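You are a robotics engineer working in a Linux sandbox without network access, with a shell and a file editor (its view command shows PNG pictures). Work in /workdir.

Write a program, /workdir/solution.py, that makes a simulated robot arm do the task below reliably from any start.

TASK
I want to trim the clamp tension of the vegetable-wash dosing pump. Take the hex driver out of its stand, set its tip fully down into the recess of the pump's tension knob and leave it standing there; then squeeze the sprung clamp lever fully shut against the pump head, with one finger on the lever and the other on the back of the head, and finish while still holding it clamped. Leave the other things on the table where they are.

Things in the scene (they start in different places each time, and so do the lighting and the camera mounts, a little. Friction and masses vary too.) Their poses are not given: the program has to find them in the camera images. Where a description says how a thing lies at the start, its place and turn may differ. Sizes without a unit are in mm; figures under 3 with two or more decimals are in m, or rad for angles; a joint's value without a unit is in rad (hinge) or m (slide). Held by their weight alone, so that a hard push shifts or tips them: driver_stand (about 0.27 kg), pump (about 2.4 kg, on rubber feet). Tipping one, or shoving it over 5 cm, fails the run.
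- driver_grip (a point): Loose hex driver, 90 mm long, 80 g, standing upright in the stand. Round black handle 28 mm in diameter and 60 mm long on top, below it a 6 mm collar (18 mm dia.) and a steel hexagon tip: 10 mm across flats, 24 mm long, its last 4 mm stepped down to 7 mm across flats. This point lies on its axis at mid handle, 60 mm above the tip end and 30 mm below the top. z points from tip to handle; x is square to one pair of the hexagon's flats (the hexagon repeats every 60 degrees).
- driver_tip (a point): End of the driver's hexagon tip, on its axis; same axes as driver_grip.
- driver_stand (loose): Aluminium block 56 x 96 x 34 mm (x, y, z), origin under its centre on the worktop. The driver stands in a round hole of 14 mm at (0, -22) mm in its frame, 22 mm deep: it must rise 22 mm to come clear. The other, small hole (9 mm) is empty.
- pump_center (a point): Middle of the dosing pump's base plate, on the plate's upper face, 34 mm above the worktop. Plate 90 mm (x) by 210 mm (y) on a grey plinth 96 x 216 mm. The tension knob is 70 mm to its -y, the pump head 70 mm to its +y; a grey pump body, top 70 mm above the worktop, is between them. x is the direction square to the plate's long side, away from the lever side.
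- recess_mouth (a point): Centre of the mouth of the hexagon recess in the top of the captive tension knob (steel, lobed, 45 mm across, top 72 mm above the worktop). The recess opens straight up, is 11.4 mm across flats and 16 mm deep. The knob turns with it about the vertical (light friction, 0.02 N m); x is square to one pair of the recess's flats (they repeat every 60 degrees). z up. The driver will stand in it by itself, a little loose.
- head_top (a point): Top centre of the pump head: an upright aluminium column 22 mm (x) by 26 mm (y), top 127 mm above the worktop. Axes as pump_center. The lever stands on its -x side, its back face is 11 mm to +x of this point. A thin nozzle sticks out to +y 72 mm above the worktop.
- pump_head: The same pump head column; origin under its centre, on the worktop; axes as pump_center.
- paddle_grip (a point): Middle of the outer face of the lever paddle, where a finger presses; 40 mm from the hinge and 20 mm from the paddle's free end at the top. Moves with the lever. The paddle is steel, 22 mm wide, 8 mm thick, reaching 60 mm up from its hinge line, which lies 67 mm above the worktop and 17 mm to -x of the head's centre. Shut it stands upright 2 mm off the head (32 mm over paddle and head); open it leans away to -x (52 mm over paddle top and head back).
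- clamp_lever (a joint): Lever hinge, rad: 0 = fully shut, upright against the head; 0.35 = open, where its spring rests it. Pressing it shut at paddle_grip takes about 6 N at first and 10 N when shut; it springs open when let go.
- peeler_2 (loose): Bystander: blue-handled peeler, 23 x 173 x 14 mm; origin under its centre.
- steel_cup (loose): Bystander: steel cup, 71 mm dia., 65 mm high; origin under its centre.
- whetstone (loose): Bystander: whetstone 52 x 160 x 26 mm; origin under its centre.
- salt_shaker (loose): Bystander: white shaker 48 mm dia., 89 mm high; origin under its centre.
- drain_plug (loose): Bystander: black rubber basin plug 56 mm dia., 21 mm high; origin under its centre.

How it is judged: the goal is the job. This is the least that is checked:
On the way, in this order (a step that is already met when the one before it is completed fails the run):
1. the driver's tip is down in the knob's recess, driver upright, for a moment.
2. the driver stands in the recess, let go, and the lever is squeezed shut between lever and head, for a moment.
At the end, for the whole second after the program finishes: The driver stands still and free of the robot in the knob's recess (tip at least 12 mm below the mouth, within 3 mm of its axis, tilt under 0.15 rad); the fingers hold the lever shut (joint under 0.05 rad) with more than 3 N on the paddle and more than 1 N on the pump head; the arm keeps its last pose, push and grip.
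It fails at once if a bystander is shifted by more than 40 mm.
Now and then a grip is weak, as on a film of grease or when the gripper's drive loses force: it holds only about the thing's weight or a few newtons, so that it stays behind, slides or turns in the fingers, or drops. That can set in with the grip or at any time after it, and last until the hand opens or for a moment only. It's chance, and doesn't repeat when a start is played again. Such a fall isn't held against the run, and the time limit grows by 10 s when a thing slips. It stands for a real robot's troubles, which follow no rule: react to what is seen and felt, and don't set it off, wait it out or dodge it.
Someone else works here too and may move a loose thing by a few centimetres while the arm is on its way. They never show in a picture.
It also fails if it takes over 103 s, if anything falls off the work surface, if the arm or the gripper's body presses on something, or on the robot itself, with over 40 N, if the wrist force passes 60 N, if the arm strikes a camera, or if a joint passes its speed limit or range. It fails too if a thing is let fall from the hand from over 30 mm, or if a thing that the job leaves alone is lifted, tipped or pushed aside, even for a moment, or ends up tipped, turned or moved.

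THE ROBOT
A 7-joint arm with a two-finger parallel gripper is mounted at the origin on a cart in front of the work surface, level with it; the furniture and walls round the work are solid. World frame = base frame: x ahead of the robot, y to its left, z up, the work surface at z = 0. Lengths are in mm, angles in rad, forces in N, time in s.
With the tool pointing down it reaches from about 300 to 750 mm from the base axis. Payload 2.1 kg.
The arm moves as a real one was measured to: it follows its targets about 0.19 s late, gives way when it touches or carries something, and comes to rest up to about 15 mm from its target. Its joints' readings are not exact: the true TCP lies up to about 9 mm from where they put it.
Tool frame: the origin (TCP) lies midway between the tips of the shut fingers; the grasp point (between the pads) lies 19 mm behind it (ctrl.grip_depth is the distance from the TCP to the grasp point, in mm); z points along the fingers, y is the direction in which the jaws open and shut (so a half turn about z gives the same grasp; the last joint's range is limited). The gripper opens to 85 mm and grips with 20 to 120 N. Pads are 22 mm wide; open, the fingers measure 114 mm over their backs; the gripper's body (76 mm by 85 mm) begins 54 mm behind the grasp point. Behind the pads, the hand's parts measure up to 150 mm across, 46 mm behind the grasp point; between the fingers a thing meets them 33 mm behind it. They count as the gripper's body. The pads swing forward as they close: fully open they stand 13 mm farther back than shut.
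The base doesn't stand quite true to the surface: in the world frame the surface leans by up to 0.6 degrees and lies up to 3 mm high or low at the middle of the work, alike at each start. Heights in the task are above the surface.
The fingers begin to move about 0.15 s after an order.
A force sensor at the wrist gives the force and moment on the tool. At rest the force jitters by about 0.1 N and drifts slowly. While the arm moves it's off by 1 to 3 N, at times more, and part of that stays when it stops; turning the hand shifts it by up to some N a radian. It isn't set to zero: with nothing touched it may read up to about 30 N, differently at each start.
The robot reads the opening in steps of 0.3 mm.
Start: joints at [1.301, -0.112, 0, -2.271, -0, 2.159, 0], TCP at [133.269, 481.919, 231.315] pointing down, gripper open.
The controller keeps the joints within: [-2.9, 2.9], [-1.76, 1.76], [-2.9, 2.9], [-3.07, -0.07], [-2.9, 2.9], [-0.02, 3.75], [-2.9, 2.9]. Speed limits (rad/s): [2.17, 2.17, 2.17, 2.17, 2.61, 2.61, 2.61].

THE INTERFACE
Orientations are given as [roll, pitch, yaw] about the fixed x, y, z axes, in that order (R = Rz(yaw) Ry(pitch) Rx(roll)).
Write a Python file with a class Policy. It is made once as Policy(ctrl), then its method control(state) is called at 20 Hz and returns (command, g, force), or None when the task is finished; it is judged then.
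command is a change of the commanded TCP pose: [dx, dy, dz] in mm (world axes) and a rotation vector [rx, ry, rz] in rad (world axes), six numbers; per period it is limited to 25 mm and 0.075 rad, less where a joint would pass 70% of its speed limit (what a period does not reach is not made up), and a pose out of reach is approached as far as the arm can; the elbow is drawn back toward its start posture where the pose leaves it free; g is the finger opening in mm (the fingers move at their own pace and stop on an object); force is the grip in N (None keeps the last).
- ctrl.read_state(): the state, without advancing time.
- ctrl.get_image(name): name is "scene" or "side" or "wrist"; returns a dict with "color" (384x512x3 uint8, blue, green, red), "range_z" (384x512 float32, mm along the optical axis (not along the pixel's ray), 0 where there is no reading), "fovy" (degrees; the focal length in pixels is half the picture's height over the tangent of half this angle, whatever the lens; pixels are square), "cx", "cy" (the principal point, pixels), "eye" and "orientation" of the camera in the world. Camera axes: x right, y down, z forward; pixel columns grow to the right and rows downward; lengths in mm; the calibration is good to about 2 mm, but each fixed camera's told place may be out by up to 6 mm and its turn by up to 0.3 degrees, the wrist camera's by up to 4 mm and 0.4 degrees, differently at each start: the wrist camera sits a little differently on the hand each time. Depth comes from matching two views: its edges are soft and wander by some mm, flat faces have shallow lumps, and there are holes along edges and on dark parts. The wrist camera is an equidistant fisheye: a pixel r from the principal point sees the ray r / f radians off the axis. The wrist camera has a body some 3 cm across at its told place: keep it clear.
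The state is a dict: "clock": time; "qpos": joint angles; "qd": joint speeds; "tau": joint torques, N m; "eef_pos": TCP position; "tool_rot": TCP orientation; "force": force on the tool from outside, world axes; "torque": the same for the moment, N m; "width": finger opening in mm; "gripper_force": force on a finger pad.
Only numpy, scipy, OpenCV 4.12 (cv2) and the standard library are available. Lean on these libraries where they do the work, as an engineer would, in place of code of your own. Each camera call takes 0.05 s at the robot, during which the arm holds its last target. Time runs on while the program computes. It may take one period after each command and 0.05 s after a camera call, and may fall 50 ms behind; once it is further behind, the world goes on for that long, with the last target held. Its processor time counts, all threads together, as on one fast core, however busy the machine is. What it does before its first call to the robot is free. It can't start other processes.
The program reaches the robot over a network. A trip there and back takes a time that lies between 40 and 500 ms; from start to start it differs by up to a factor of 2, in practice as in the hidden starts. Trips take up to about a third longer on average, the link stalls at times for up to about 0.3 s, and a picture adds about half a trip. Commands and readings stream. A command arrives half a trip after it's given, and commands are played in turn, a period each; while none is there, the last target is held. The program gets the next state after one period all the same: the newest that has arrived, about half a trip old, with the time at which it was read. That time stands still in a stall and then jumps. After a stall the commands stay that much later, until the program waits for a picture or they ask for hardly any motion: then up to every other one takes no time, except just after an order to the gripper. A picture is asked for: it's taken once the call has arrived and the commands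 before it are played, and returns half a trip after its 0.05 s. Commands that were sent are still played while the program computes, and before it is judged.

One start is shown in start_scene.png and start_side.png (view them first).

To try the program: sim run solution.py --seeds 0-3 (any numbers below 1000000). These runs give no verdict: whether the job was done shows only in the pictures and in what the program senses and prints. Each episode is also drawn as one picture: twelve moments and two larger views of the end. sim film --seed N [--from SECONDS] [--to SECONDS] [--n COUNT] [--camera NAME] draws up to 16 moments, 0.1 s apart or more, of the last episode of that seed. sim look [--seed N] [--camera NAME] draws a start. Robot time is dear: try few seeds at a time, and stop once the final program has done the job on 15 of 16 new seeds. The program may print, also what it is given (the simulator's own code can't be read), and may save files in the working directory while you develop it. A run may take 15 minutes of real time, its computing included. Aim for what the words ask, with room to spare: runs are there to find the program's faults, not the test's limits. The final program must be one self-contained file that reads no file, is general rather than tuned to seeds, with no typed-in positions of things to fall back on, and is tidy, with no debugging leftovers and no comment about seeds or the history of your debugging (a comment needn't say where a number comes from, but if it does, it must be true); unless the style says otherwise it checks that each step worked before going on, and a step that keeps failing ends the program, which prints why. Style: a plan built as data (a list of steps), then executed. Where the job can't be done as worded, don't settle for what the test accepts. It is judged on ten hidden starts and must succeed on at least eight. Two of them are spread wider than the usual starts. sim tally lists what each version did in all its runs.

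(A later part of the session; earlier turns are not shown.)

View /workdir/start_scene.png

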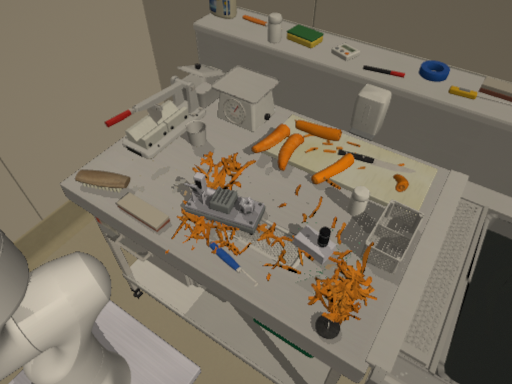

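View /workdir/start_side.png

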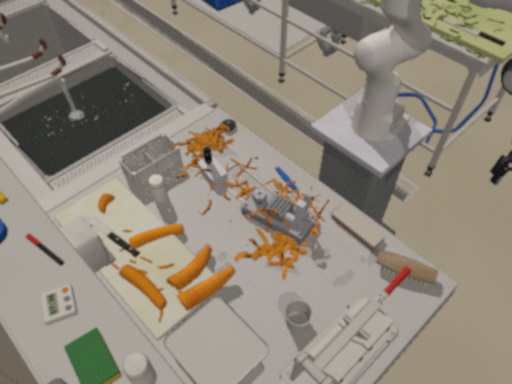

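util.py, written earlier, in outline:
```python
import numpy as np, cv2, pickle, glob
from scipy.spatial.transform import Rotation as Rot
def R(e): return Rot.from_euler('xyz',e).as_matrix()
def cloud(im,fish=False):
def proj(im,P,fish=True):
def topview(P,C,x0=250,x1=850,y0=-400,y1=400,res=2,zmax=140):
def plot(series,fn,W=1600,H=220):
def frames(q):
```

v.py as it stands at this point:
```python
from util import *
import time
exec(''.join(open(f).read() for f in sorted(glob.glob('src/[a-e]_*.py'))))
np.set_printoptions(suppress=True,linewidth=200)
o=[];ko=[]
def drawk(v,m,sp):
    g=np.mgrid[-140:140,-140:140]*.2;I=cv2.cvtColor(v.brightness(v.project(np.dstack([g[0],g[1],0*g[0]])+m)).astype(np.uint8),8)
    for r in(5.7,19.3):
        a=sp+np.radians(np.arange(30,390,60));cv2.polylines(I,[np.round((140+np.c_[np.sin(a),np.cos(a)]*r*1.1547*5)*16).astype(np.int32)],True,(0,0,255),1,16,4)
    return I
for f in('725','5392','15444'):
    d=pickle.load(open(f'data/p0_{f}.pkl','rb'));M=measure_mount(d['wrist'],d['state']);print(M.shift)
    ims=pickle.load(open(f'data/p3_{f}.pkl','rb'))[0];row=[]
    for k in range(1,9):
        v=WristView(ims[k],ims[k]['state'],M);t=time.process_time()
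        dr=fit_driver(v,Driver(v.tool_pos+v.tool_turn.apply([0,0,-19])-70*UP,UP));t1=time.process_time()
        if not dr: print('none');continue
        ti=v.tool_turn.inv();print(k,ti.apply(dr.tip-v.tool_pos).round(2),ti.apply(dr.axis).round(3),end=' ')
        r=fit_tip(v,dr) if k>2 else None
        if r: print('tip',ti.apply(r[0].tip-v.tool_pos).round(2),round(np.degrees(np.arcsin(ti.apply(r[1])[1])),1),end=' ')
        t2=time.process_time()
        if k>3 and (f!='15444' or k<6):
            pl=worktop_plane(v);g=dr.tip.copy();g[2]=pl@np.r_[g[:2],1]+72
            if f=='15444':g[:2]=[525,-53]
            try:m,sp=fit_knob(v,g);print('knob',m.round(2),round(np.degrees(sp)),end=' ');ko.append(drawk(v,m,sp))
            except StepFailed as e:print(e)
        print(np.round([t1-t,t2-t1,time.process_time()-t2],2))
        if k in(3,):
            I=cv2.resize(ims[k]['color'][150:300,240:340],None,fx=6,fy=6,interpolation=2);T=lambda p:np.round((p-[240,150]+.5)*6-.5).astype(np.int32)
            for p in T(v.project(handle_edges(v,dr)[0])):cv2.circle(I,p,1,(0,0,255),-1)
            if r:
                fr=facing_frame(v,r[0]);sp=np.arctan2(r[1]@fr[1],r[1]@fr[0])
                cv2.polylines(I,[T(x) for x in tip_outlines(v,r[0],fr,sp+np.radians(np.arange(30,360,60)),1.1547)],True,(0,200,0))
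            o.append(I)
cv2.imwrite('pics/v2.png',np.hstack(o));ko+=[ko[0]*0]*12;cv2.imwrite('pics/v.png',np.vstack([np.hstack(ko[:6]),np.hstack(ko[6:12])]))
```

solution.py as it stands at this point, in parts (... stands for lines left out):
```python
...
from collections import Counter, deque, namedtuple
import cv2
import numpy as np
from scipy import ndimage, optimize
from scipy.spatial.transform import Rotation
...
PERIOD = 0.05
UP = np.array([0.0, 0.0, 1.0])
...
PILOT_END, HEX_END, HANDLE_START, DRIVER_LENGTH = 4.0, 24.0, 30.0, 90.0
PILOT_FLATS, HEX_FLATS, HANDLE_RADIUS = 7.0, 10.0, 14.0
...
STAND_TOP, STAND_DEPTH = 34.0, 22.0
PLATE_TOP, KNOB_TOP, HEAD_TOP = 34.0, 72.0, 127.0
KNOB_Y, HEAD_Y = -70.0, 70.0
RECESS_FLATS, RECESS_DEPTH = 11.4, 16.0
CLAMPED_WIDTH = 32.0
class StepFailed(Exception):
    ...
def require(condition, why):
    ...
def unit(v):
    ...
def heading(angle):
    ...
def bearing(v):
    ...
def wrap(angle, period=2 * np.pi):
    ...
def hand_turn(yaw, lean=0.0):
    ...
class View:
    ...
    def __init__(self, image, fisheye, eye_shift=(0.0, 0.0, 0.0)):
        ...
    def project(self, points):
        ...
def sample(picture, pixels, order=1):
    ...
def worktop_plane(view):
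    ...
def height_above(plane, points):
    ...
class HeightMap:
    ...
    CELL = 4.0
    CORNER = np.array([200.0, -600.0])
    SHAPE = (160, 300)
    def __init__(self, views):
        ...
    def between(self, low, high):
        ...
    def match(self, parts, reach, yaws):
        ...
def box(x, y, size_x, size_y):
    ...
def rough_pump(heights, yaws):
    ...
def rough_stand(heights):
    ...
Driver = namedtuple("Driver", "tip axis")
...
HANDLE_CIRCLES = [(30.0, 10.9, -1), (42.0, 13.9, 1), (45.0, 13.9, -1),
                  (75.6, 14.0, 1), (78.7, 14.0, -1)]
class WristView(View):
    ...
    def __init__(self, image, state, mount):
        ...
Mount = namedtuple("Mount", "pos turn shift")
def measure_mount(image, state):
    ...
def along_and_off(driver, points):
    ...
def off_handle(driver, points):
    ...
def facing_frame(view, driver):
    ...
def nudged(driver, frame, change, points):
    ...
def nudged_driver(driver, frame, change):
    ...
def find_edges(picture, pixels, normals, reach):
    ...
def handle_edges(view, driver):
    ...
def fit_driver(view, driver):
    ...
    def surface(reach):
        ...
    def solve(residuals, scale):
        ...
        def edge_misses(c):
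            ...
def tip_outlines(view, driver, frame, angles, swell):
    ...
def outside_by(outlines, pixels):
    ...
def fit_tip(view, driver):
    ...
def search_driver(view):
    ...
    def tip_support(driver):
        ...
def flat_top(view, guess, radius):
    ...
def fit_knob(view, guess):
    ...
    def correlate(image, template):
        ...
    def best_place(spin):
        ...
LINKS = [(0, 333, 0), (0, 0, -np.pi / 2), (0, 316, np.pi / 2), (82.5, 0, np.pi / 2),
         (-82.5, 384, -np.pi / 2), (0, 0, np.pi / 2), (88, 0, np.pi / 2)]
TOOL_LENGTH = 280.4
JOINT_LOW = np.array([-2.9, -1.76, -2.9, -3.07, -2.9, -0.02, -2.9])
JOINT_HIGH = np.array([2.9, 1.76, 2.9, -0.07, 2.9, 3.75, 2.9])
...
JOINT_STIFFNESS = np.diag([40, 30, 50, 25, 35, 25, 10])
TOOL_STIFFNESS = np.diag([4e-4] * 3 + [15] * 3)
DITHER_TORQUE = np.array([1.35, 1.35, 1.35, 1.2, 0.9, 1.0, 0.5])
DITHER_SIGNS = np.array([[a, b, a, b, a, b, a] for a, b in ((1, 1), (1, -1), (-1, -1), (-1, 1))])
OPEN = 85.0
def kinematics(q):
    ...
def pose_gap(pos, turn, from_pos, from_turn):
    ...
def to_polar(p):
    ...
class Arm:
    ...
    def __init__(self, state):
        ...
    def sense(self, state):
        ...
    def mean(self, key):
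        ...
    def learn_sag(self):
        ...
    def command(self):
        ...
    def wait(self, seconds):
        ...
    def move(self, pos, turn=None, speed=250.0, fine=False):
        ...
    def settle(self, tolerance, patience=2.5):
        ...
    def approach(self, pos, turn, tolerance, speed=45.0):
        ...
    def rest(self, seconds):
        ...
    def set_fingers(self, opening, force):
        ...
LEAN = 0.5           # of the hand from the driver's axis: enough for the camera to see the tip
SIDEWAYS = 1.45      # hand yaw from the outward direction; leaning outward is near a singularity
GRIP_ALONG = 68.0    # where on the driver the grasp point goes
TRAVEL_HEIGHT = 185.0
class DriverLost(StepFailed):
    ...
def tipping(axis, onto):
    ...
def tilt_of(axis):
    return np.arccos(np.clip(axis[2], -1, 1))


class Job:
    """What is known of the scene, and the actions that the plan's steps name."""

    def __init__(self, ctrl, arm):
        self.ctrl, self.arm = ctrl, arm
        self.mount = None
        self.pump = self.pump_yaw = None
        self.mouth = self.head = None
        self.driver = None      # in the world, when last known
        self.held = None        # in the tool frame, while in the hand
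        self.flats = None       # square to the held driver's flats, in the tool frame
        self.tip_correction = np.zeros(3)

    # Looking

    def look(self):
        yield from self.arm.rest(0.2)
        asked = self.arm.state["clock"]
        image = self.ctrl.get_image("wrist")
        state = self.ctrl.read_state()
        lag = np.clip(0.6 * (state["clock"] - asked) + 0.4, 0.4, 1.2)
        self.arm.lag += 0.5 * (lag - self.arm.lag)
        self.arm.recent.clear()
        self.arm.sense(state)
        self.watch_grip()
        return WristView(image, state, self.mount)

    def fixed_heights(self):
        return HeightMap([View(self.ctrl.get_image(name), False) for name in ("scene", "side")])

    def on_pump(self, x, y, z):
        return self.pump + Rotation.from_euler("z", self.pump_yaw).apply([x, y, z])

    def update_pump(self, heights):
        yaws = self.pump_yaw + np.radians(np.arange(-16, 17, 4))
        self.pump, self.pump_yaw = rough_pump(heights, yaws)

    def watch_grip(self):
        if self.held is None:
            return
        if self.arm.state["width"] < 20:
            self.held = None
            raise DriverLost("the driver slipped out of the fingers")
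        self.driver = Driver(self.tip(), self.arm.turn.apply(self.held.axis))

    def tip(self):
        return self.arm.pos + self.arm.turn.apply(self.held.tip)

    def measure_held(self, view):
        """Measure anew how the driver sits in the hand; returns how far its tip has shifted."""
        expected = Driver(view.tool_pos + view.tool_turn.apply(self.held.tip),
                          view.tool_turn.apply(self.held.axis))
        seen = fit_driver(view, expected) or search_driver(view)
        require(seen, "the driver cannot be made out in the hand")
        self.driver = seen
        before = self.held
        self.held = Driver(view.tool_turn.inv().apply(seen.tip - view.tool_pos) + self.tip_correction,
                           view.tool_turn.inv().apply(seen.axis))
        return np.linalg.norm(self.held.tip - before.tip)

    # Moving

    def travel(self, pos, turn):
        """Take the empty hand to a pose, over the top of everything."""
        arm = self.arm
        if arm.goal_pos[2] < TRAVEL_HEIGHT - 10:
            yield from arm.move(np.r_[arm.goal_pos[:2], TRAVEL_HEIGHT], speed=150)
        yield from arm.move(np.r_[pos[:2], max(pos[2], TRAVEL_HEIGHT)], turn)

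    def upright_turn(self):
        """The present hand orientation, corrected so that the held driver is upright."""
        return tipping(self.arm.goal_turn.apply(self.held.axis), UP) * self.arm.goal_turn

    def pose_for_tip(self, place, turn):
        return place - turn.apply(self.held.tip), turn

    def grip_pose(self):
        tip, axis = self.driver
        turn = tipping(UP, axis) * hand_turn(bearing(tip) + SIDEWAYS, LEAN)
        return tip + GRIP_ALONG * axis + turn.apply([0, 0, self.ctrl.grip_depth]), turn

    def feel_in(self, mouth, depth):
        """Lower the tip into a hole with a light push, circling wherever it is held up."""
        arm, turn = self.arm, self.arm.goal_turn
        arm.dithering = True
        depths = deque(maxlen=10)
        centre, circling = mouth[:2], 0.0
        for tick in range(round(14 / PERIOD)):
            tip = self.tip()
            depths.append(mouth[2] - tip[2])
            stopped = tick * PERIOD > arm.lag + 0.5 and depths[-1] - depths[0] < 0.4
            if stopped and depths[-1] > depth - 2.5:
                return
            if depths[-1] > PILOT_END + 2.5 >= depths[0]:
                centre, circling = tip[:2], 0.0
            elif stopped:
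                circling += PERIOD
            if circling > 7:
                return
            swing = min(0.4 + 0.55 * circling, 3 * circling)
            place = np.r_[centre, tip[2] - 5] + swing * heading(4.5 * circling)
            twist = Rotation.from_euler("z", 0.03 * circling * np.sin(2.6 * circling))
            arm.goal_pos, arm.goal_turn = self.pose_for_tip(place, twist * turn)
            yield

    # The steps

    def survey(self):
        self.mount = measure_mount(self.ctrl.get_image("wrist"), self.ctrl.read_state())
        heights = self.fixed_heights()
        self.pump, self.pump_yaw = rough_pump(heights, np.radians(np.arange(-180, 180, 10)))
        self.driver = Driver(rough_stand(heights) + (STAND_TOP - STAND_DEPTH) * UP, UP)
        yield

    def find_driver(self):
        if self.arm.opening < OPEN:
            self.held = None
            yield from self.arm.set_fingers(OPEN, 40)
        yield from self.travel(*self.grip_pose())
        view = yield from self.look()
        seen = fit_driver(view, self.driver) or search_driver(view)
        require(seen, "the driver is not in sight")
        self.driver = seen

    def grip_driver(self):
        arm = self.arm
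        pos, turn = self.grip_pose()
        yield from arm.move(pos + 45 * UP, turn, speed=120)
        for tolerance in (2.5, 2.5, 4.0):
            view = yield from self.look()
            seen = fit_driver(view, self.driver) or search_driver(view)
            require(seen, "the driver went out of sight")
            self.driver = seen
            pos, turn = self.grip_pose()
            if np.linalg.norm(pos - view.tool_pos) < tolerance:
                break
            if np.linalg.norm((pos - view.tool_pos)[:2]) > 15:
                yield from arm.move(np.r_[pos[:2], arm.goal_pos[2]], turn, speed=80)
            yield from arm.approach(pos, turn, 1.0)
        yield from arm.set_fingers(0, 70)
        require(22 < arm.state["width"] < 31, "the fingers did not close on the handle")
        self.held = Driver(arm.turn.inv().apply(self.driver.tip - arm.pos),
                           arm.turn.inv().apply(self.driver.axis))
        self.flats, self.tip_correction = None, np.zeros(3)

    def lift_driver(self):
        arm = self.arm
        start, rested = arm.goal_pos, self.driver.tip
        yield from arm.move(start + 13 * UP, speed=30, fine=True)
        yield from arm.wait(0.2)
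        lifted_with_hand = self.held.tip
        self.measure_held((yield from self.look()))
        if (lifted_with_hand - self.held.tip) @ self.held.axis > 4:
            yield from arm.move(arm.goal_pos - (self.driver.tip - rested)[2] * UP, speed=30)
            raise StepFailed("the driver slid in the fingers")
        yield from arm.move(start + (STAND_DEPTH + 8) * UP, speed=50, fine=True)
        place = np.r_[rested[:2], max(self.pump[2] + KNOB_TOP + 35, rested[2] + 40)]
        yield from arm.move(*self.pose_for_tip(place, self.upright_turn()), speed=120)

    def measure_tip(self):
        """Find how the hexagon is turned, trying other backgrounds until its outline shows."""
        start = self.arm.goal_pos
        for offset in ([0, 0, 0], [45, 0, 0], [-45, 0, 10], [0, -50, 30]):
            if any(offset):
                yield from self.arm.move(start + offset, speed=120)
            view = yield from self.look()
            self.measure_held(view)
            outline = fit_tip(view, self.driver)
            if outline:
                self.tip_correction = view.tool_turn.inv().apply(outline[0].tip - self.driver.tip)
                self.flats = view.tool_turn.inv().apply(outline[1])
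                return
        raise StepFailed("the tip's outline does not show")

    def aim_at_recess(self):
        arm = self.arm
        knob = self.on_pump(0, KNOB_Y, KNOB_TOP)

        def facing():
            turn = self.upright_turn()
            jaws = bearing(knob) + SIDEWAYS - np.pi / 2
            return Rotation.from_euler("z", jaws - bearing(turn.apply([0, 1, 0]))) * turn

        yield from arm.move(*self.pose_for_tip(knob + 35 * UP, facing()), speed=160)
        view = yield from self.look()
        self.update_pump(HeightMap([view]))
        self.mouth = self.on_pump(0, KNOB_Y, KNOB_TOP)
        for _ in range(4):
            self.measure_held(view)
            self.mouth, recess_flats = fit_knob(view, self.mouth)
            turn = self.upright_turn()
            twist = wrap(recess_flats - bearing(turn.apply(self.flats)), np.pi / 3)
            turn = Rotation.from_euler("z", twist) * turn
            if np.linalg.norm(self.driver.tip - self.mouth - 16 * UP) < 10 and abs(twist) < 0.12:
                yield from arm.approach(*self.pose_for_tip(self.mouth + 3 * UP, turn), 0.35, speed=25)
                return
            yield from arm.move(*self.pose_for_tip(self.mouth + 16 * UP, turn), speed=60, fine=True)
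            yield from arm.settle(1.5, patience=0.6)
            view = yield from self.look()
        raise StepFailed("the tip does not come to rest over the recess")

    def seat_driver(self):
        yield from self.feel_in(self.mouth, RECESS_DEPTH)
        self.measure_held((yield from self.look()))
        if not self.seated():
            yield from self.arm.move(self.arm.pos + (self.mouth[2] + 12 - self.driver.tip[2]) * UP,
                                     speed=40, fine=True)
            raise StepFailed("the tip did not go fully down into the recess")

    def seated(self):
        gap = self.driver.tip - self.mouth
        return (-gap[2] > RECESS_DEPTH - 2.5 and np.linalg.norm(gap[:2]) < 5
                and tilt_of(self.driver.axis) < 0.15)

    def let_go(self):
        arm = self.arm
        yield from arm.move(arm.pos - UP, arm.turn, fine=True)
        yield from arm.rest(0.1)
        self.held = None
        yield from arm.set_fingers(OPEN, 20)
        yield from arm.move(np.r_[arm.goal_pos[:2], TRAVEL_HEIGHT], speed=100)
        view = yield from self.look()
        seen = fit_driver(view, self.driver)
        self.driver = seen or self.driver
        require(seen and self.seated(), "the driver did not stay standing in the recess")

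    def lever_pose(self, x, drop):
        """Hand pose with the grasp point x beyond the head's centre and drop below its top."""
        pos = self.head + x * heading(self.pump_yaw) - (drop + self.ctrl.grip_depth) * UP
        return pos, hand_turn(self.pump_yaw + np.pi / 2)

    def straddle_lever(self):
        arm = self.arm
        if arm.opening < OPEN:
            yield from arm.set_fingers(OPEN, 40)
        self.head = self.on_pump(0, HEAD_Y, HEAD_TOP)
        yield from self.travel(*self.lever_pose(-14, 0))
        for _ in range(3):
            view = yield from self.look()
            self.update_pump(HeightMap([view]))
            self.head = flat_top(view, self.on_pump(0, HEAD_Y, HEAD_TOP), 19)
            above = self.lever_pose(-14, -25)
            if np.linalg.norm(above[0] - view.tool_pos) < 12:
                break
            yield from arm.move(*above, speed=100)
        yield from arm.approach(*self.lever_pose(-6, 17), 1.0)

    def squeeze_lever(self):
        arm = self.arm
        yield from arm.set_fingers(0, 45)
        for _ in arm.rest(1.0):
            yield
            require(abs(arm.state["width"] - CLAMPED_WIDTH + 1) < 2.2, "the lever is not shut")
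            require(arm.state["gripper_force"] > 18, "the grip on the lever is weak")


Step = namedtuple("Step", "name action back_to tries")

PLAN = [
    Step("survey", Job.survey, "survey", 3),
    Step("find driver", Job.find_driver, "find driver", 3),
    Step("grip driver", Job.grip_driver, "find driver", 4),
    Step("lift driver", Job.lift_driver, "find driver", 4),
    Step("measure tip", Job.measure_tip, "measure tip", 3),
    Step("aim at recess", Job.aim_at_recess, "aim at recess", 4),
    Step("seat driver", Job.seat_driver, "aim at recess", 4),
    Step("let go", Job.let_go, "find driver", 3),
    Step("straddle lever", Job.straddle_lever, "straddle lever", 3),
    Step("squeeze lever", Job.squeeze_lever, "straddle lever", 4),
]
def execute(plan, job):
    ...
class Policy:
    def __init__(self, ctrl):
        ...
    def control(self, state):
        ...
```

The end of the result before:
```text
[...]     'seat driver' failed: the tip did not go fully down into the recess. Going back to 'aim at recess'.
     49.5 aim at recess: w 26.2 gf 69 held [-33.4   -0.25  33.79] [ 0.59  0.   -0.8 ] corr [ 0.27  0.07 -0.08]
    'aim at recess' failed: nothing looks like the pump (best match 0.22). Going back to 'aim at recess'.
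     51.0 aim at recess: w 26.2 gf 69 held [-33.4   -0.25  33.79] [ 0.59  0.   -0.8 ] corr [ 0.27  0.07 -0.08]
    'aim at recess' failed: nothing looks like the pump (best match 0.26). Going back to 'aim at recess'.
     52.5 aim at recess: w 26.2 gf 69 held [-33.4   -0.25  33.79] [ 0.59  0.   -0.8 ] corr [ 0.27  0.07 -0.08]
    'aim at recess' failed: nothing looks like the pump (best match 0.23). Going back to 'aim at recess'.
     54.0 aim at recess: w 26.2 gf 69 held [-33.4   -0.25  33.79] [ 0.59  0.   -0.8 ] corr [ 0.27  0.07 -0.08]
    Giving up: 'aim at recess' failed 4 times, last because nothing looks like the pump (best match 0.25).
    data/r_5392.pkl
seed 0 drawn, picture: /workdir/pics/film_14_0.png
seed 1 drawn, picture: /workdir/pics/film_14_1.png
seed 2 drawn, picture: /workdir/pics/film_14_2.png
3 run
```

```bash
cd /workdir; cat > pl.py <<'E'
from util import *
import sys
S=[]
for f in sys.argv[2:]:
    d=pickle.load(open(f'data/r_{f}.pkl','rb'));L=d['log']
    ix=[i for i,l in enumerate(L) if any(k in l[3] for k in sys.argv[1].split(','))];L=L[max(0,ix[0]-30):ix[-1]+1]
    t=[l[0]['clock'] for l in L];g=np.nan_to_num([l[4] for l in L]) if 'seat' in sys.argv[1] else np.array([l[0]['eef_pos']-l[1] for l in L])
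    S+=[(f+' xy',t,np.clip(g[:,:2],-6,6)),('z',t,np.clip(g[:,2],-30,10)),('F',t,[l[0]['force']-L[0][0]['force'] for l in L]),('gf,w',t,[[l[0]['gripper_force'],l[0]['width']] for l in L])]
plot(S,'pics/v.png',H=min(200,1600//len(S)))
E
cat > ims.py <<'E'
from util import *
import sys
o=[]
for f in sys.argv[2:]:
    for im in pickle.load(open(f'data/r_{f}.pkl','rb'))['ims']:
        if any(k in im['step'] for k in sys.argv[1].split(',')):
            I=im['color'].copy();cv2.putText(I,f"{f} {im['step']} {im['state']['clock']:.1f}",(5,375),0,.5,(0,255,255));o.append(I)
o=o[:16]
while len(o)%4:o.append(o[0]*0)
cv2.imwrite('pics/v2.png',np.vstack([np.hstack(o[i:i+4]) for i in range(0,len(o),4)]))
E
python3 pl.py seat 725 5392; python3 ims.py r,e 725 15444
```

View /workdir/pics/v.png

View /workdir/pics/v2.png

View /workdir/pics/film_14_0.png

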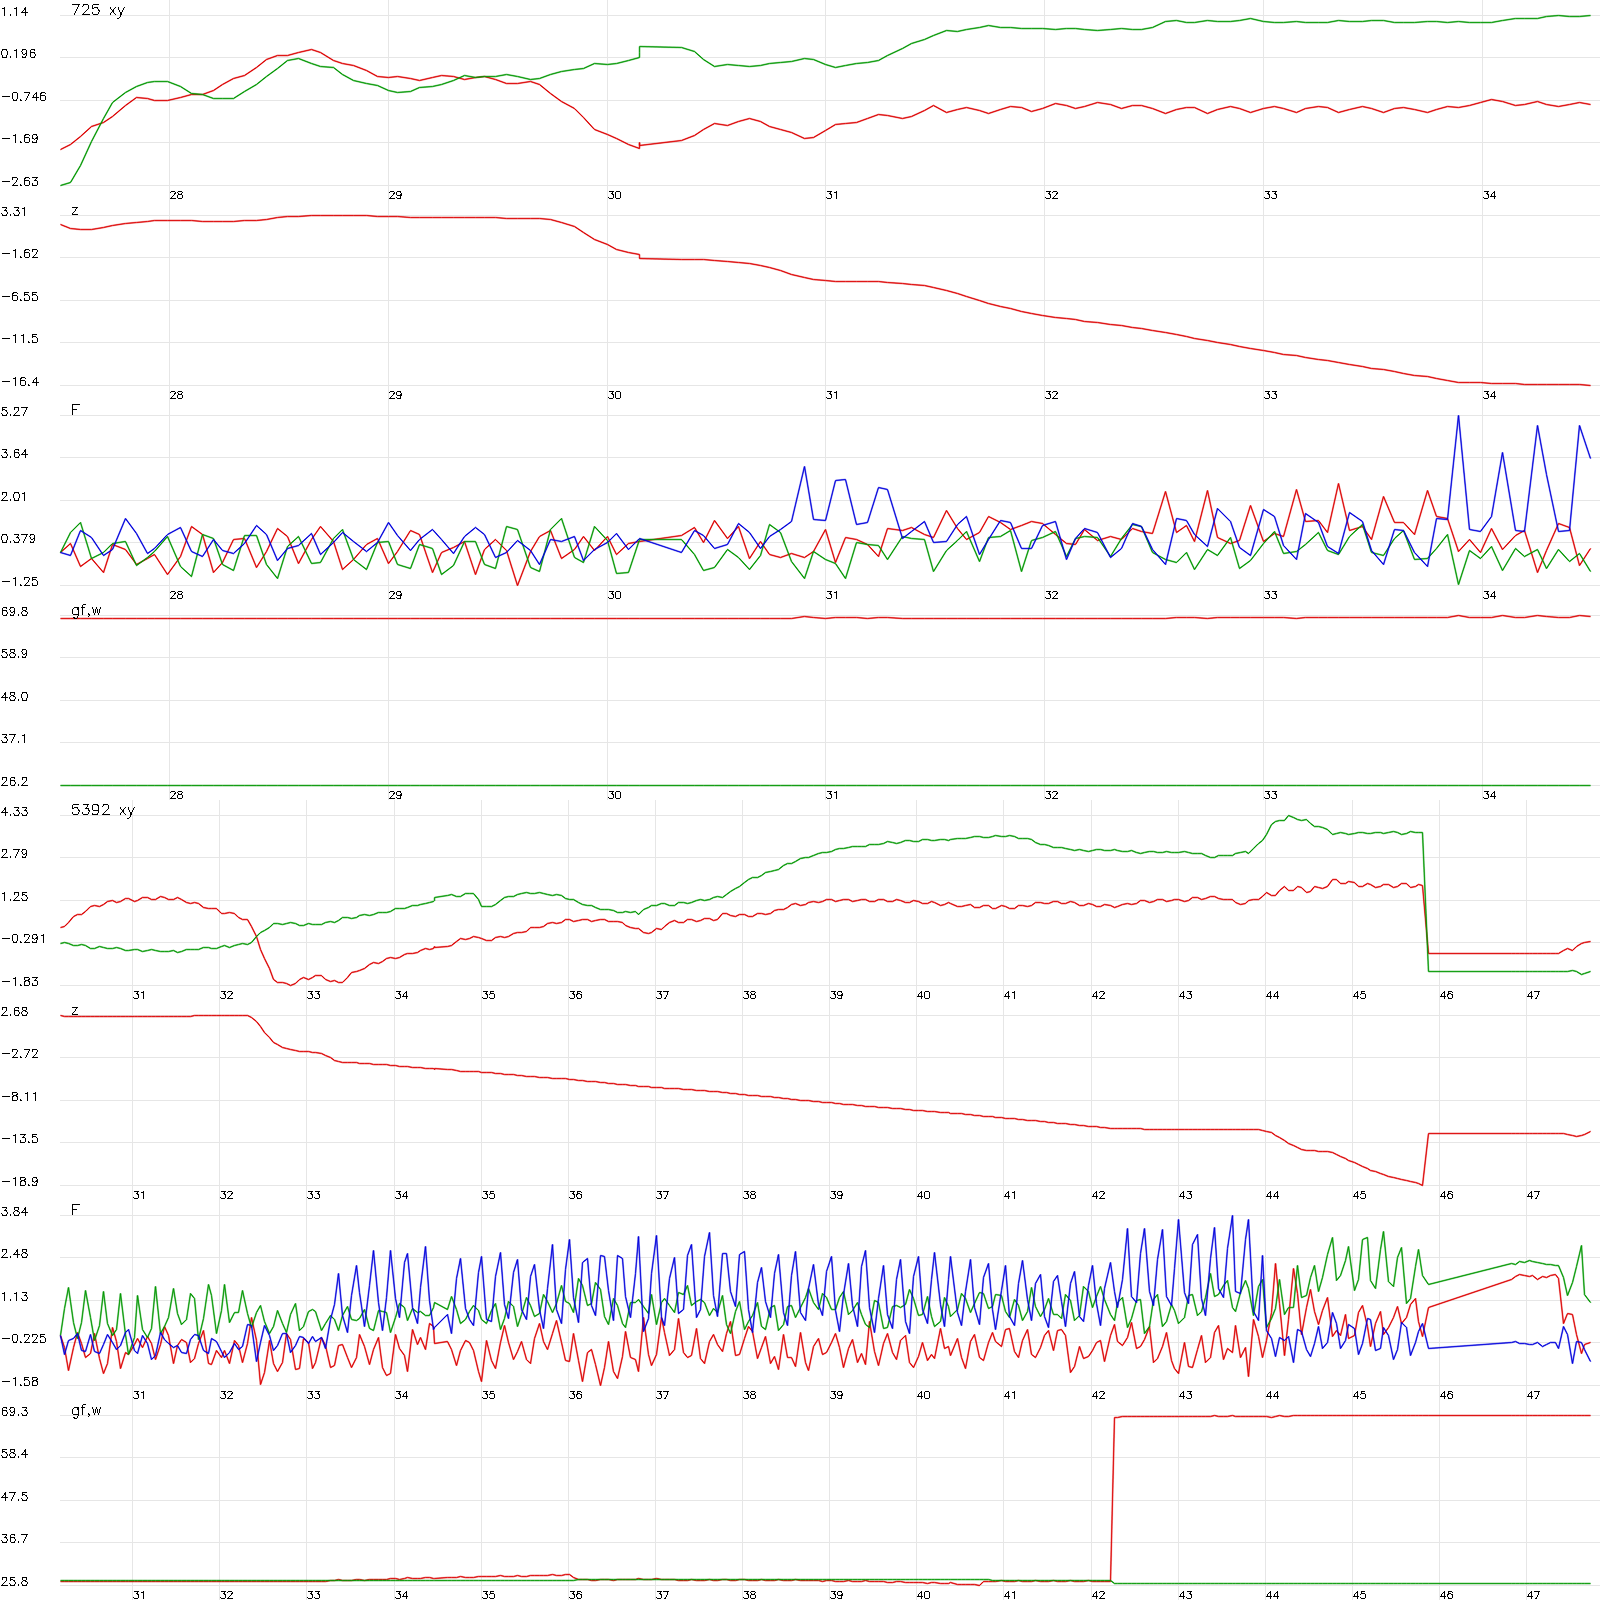

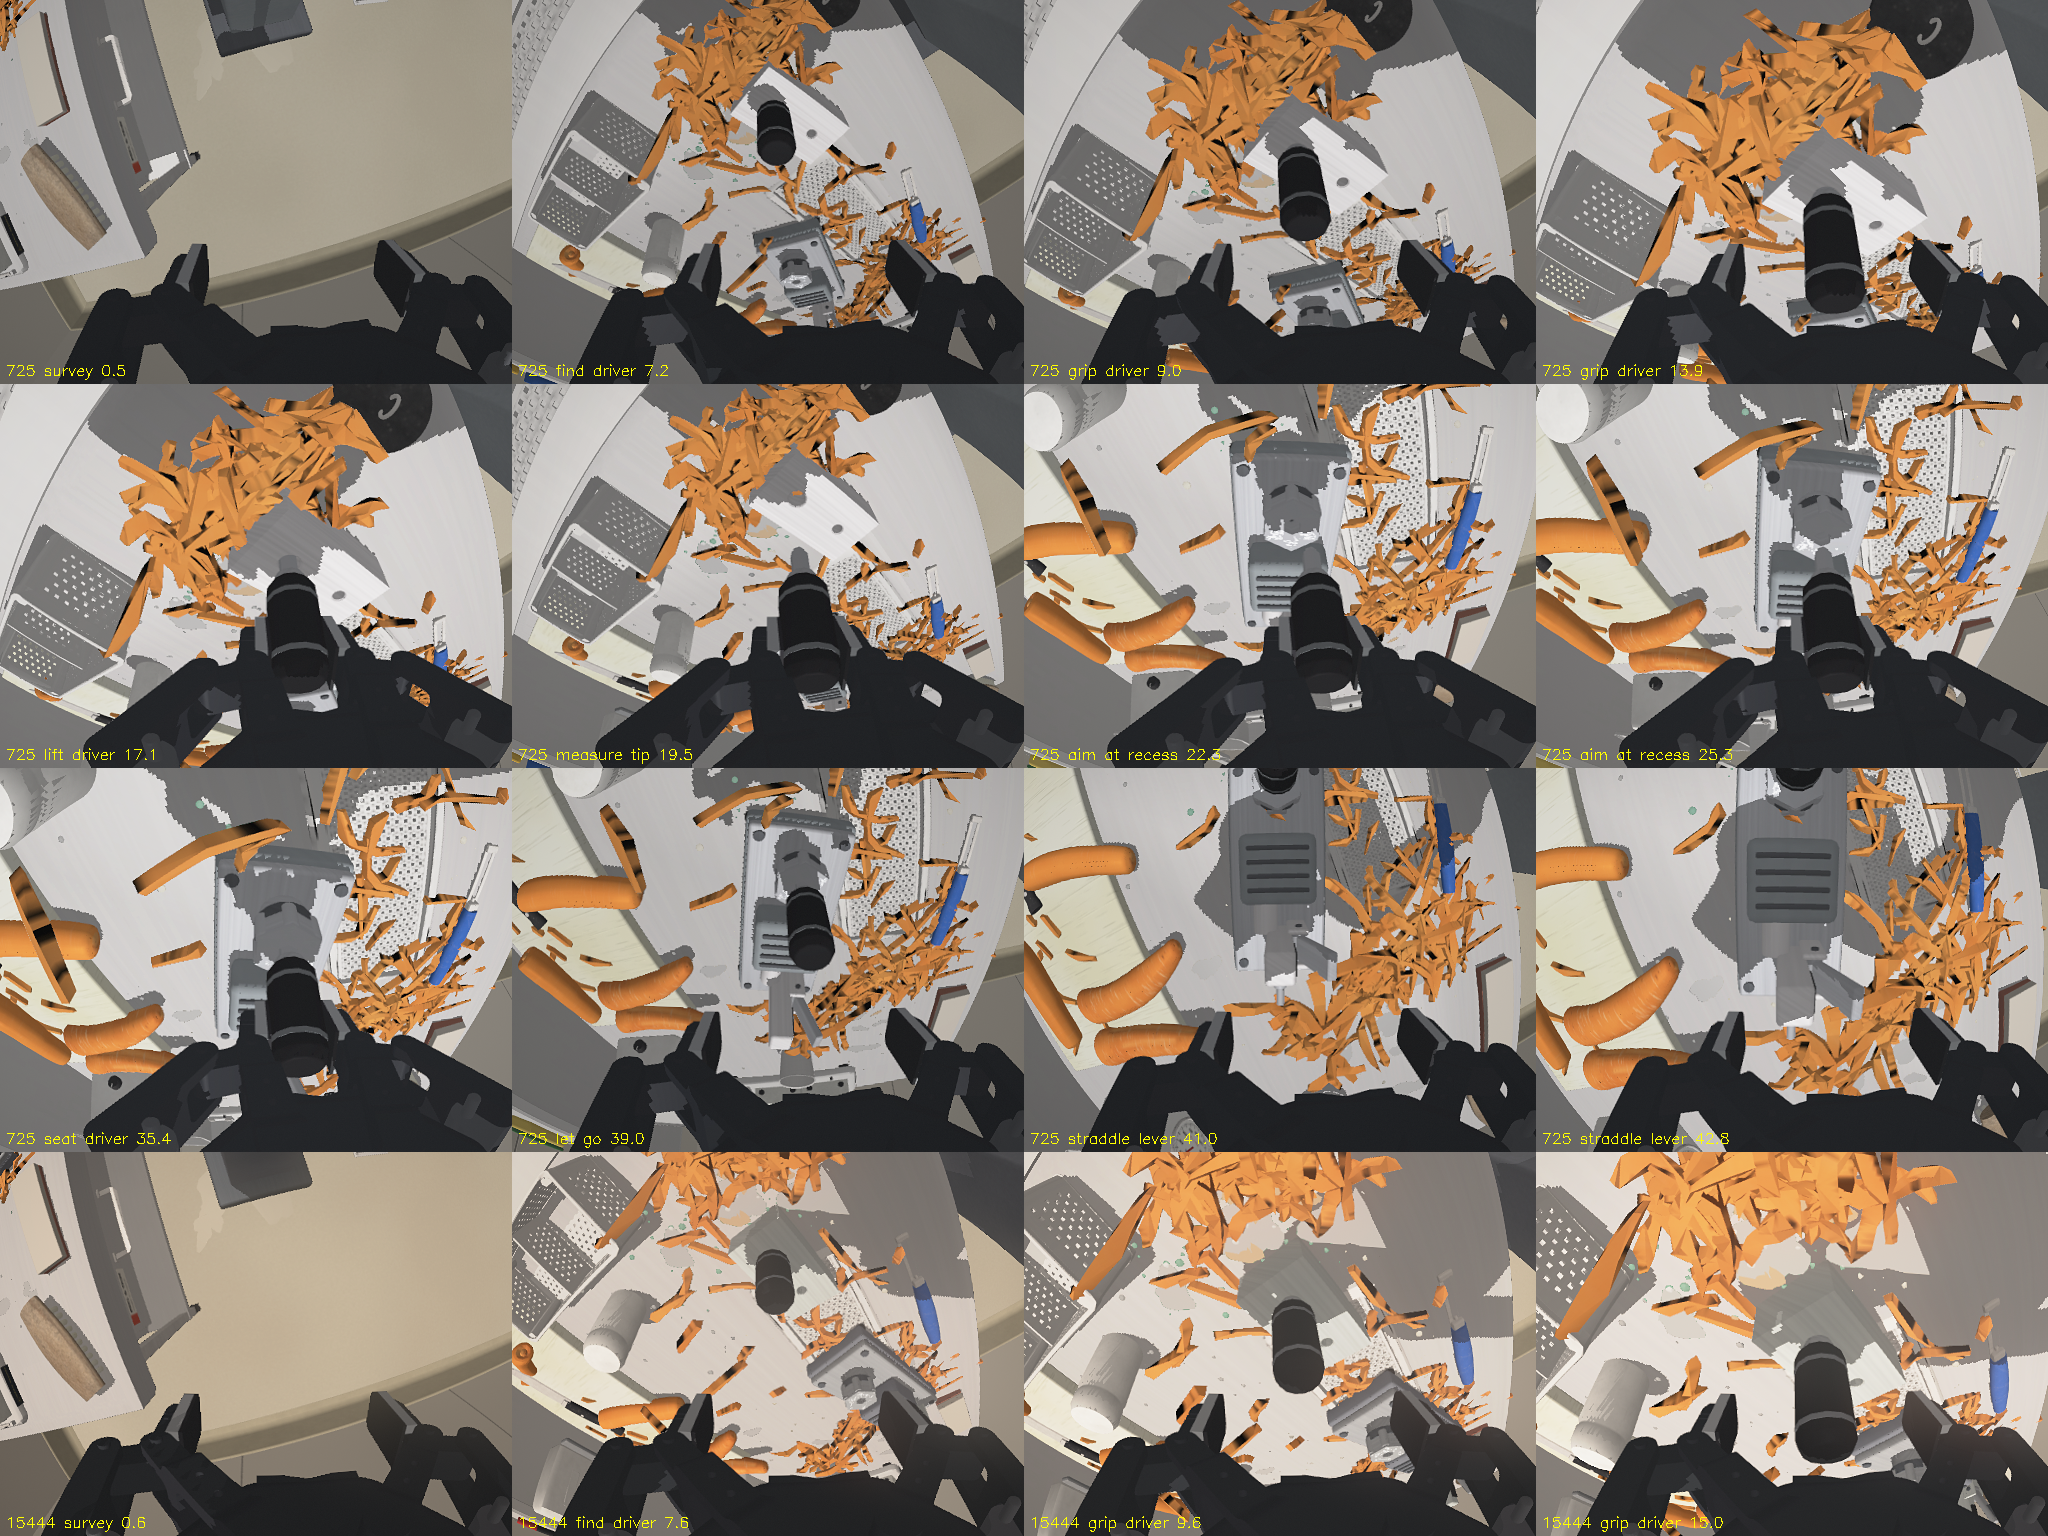

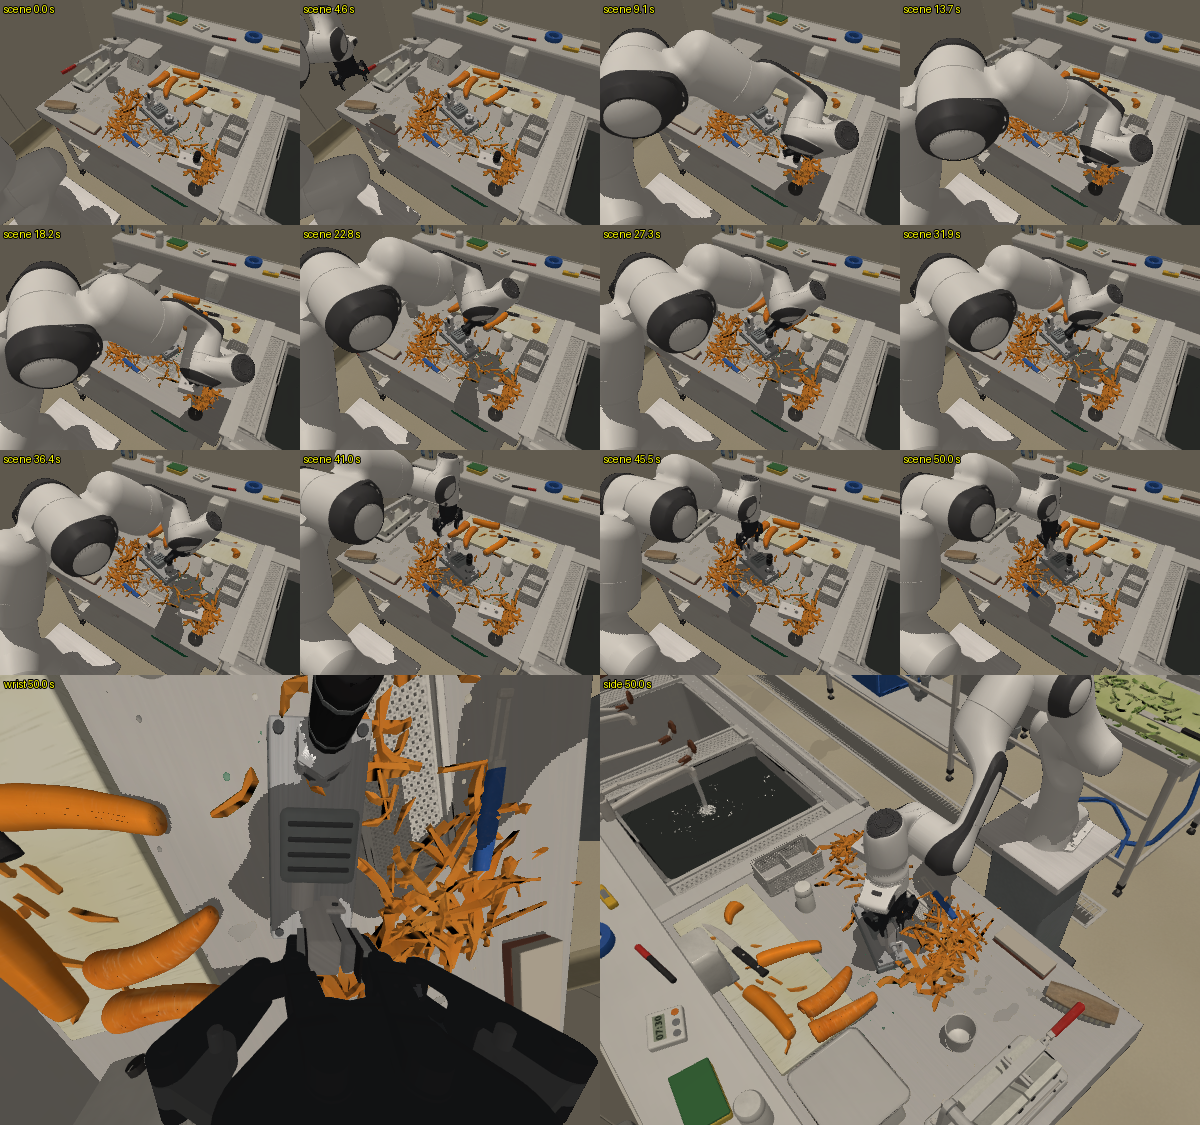

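```bash
cd /workdir; cat > ld.py <<'E'
from util import *
import time
exec(''.join(open(f).read() for f in sorted(glob.glob('src/[a-f]_*.py'))))
np.set_printoptions(suppress=True,linewidth=200,precision=2)
def wv(im): return WristView(im,im['state'],Mount(*im['know']['mount']))
E
cat > v.py <<'E'
from ld import *
for f in('725','5392','15444'):
    d=pickle.load(open(f'data/r_{f}.pkl','rb'));L=d['log']
    for stp,off in(('grip driver',45),('aim at recess',0),('straddle lever',0)):
        l=[x for x in L if x[3]==stp]
        if len(l)<100: continue
        l=l[-off-24:len(l)-off];t=np.array([x[0]['clock'] for x in l]);t-=t.mean()
        A=np.c_[np.sin(10*np.pi*t),np.cos(10*np.pi*t),t**0,t,t*t,t**3]
        amp=lambda k:np.hypot(*np.linalg.lstsq(A,np.array([x[0][k] for x in l]),rcond=None)[0][:2])
        print(f,stp,'q',amp('qpos')*1000,'tau',amp('tau'),'p',amp('eef_pos'),l[0][0]['qpos'],(l[-1][0]['qpos']-l[0][0]['qpos'])[2].round(3))
E
python3 v.py; python3 pl.py grip,aim 725 5392
```

View /workdir/pics/v.png

```text
725 grip driver q [0.29 0.69 0.73 0.72 1.06 1.19 1.72] tau [2.03 2.18 1.83 0.85 0.63 0.43 0.48] p [0.35 0.74 0.15] [-0.64  0.35 -0.09 -2.16  0.76  2.35 -2.18] 0.099
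725 aim at recess q [0.27 0.74 0.27 0.69 0.28 0.65 1.63] tau [1.39 1.81 1.15 0.48 0.47 0.32 0.37] p [0.3  0.44 0.14] [-0.56  0.41  0.23 -1.9   0.5   2.16 -1.99] -0.005
725 straddle lever q [0.27 0.74 0.37 0.61 0.31 0.27 1.71] tau [1.47 2.32 1.21 0.57 0.68 0.49 0.52] p [0.21 0.35 0.2 ] [-0.03  0.46  0.07 -1.84 -0.04  2.3  -1.23] -0.019
5392 grip driver q [0.33 0.68 0.6  0.65 1.54 0.8  1.59] tau [1.89 2.15 1.67 0.65 0.51 0.4  0.43] p [0.25 0.71 0.2 ] [-0.5   0.41  0.02 -2.07  0.69  2.35 -2.11] 0.067
5392 aim at recess q [0.01 0.   0.01 0.02 0.01 0.01 0.01] tau [0. 0. 0. 0. 0. 0. 0.] p [0.   0.01 0.  ] [-0.48  0.31  0.19 -2.    0.69  2.14 -2.07] 0.0
15444 grip driver q [0.28 0.68 0.65 0.63 1.47 0.91 1.63] tau [1.97 2.08 1.76 0.73 0.54 0.42 0.46] p [0.3  0.68 0.19] [-0.56  0.38 -0.02 -2.12  0.73  2.36 -2.15] 0.079
```

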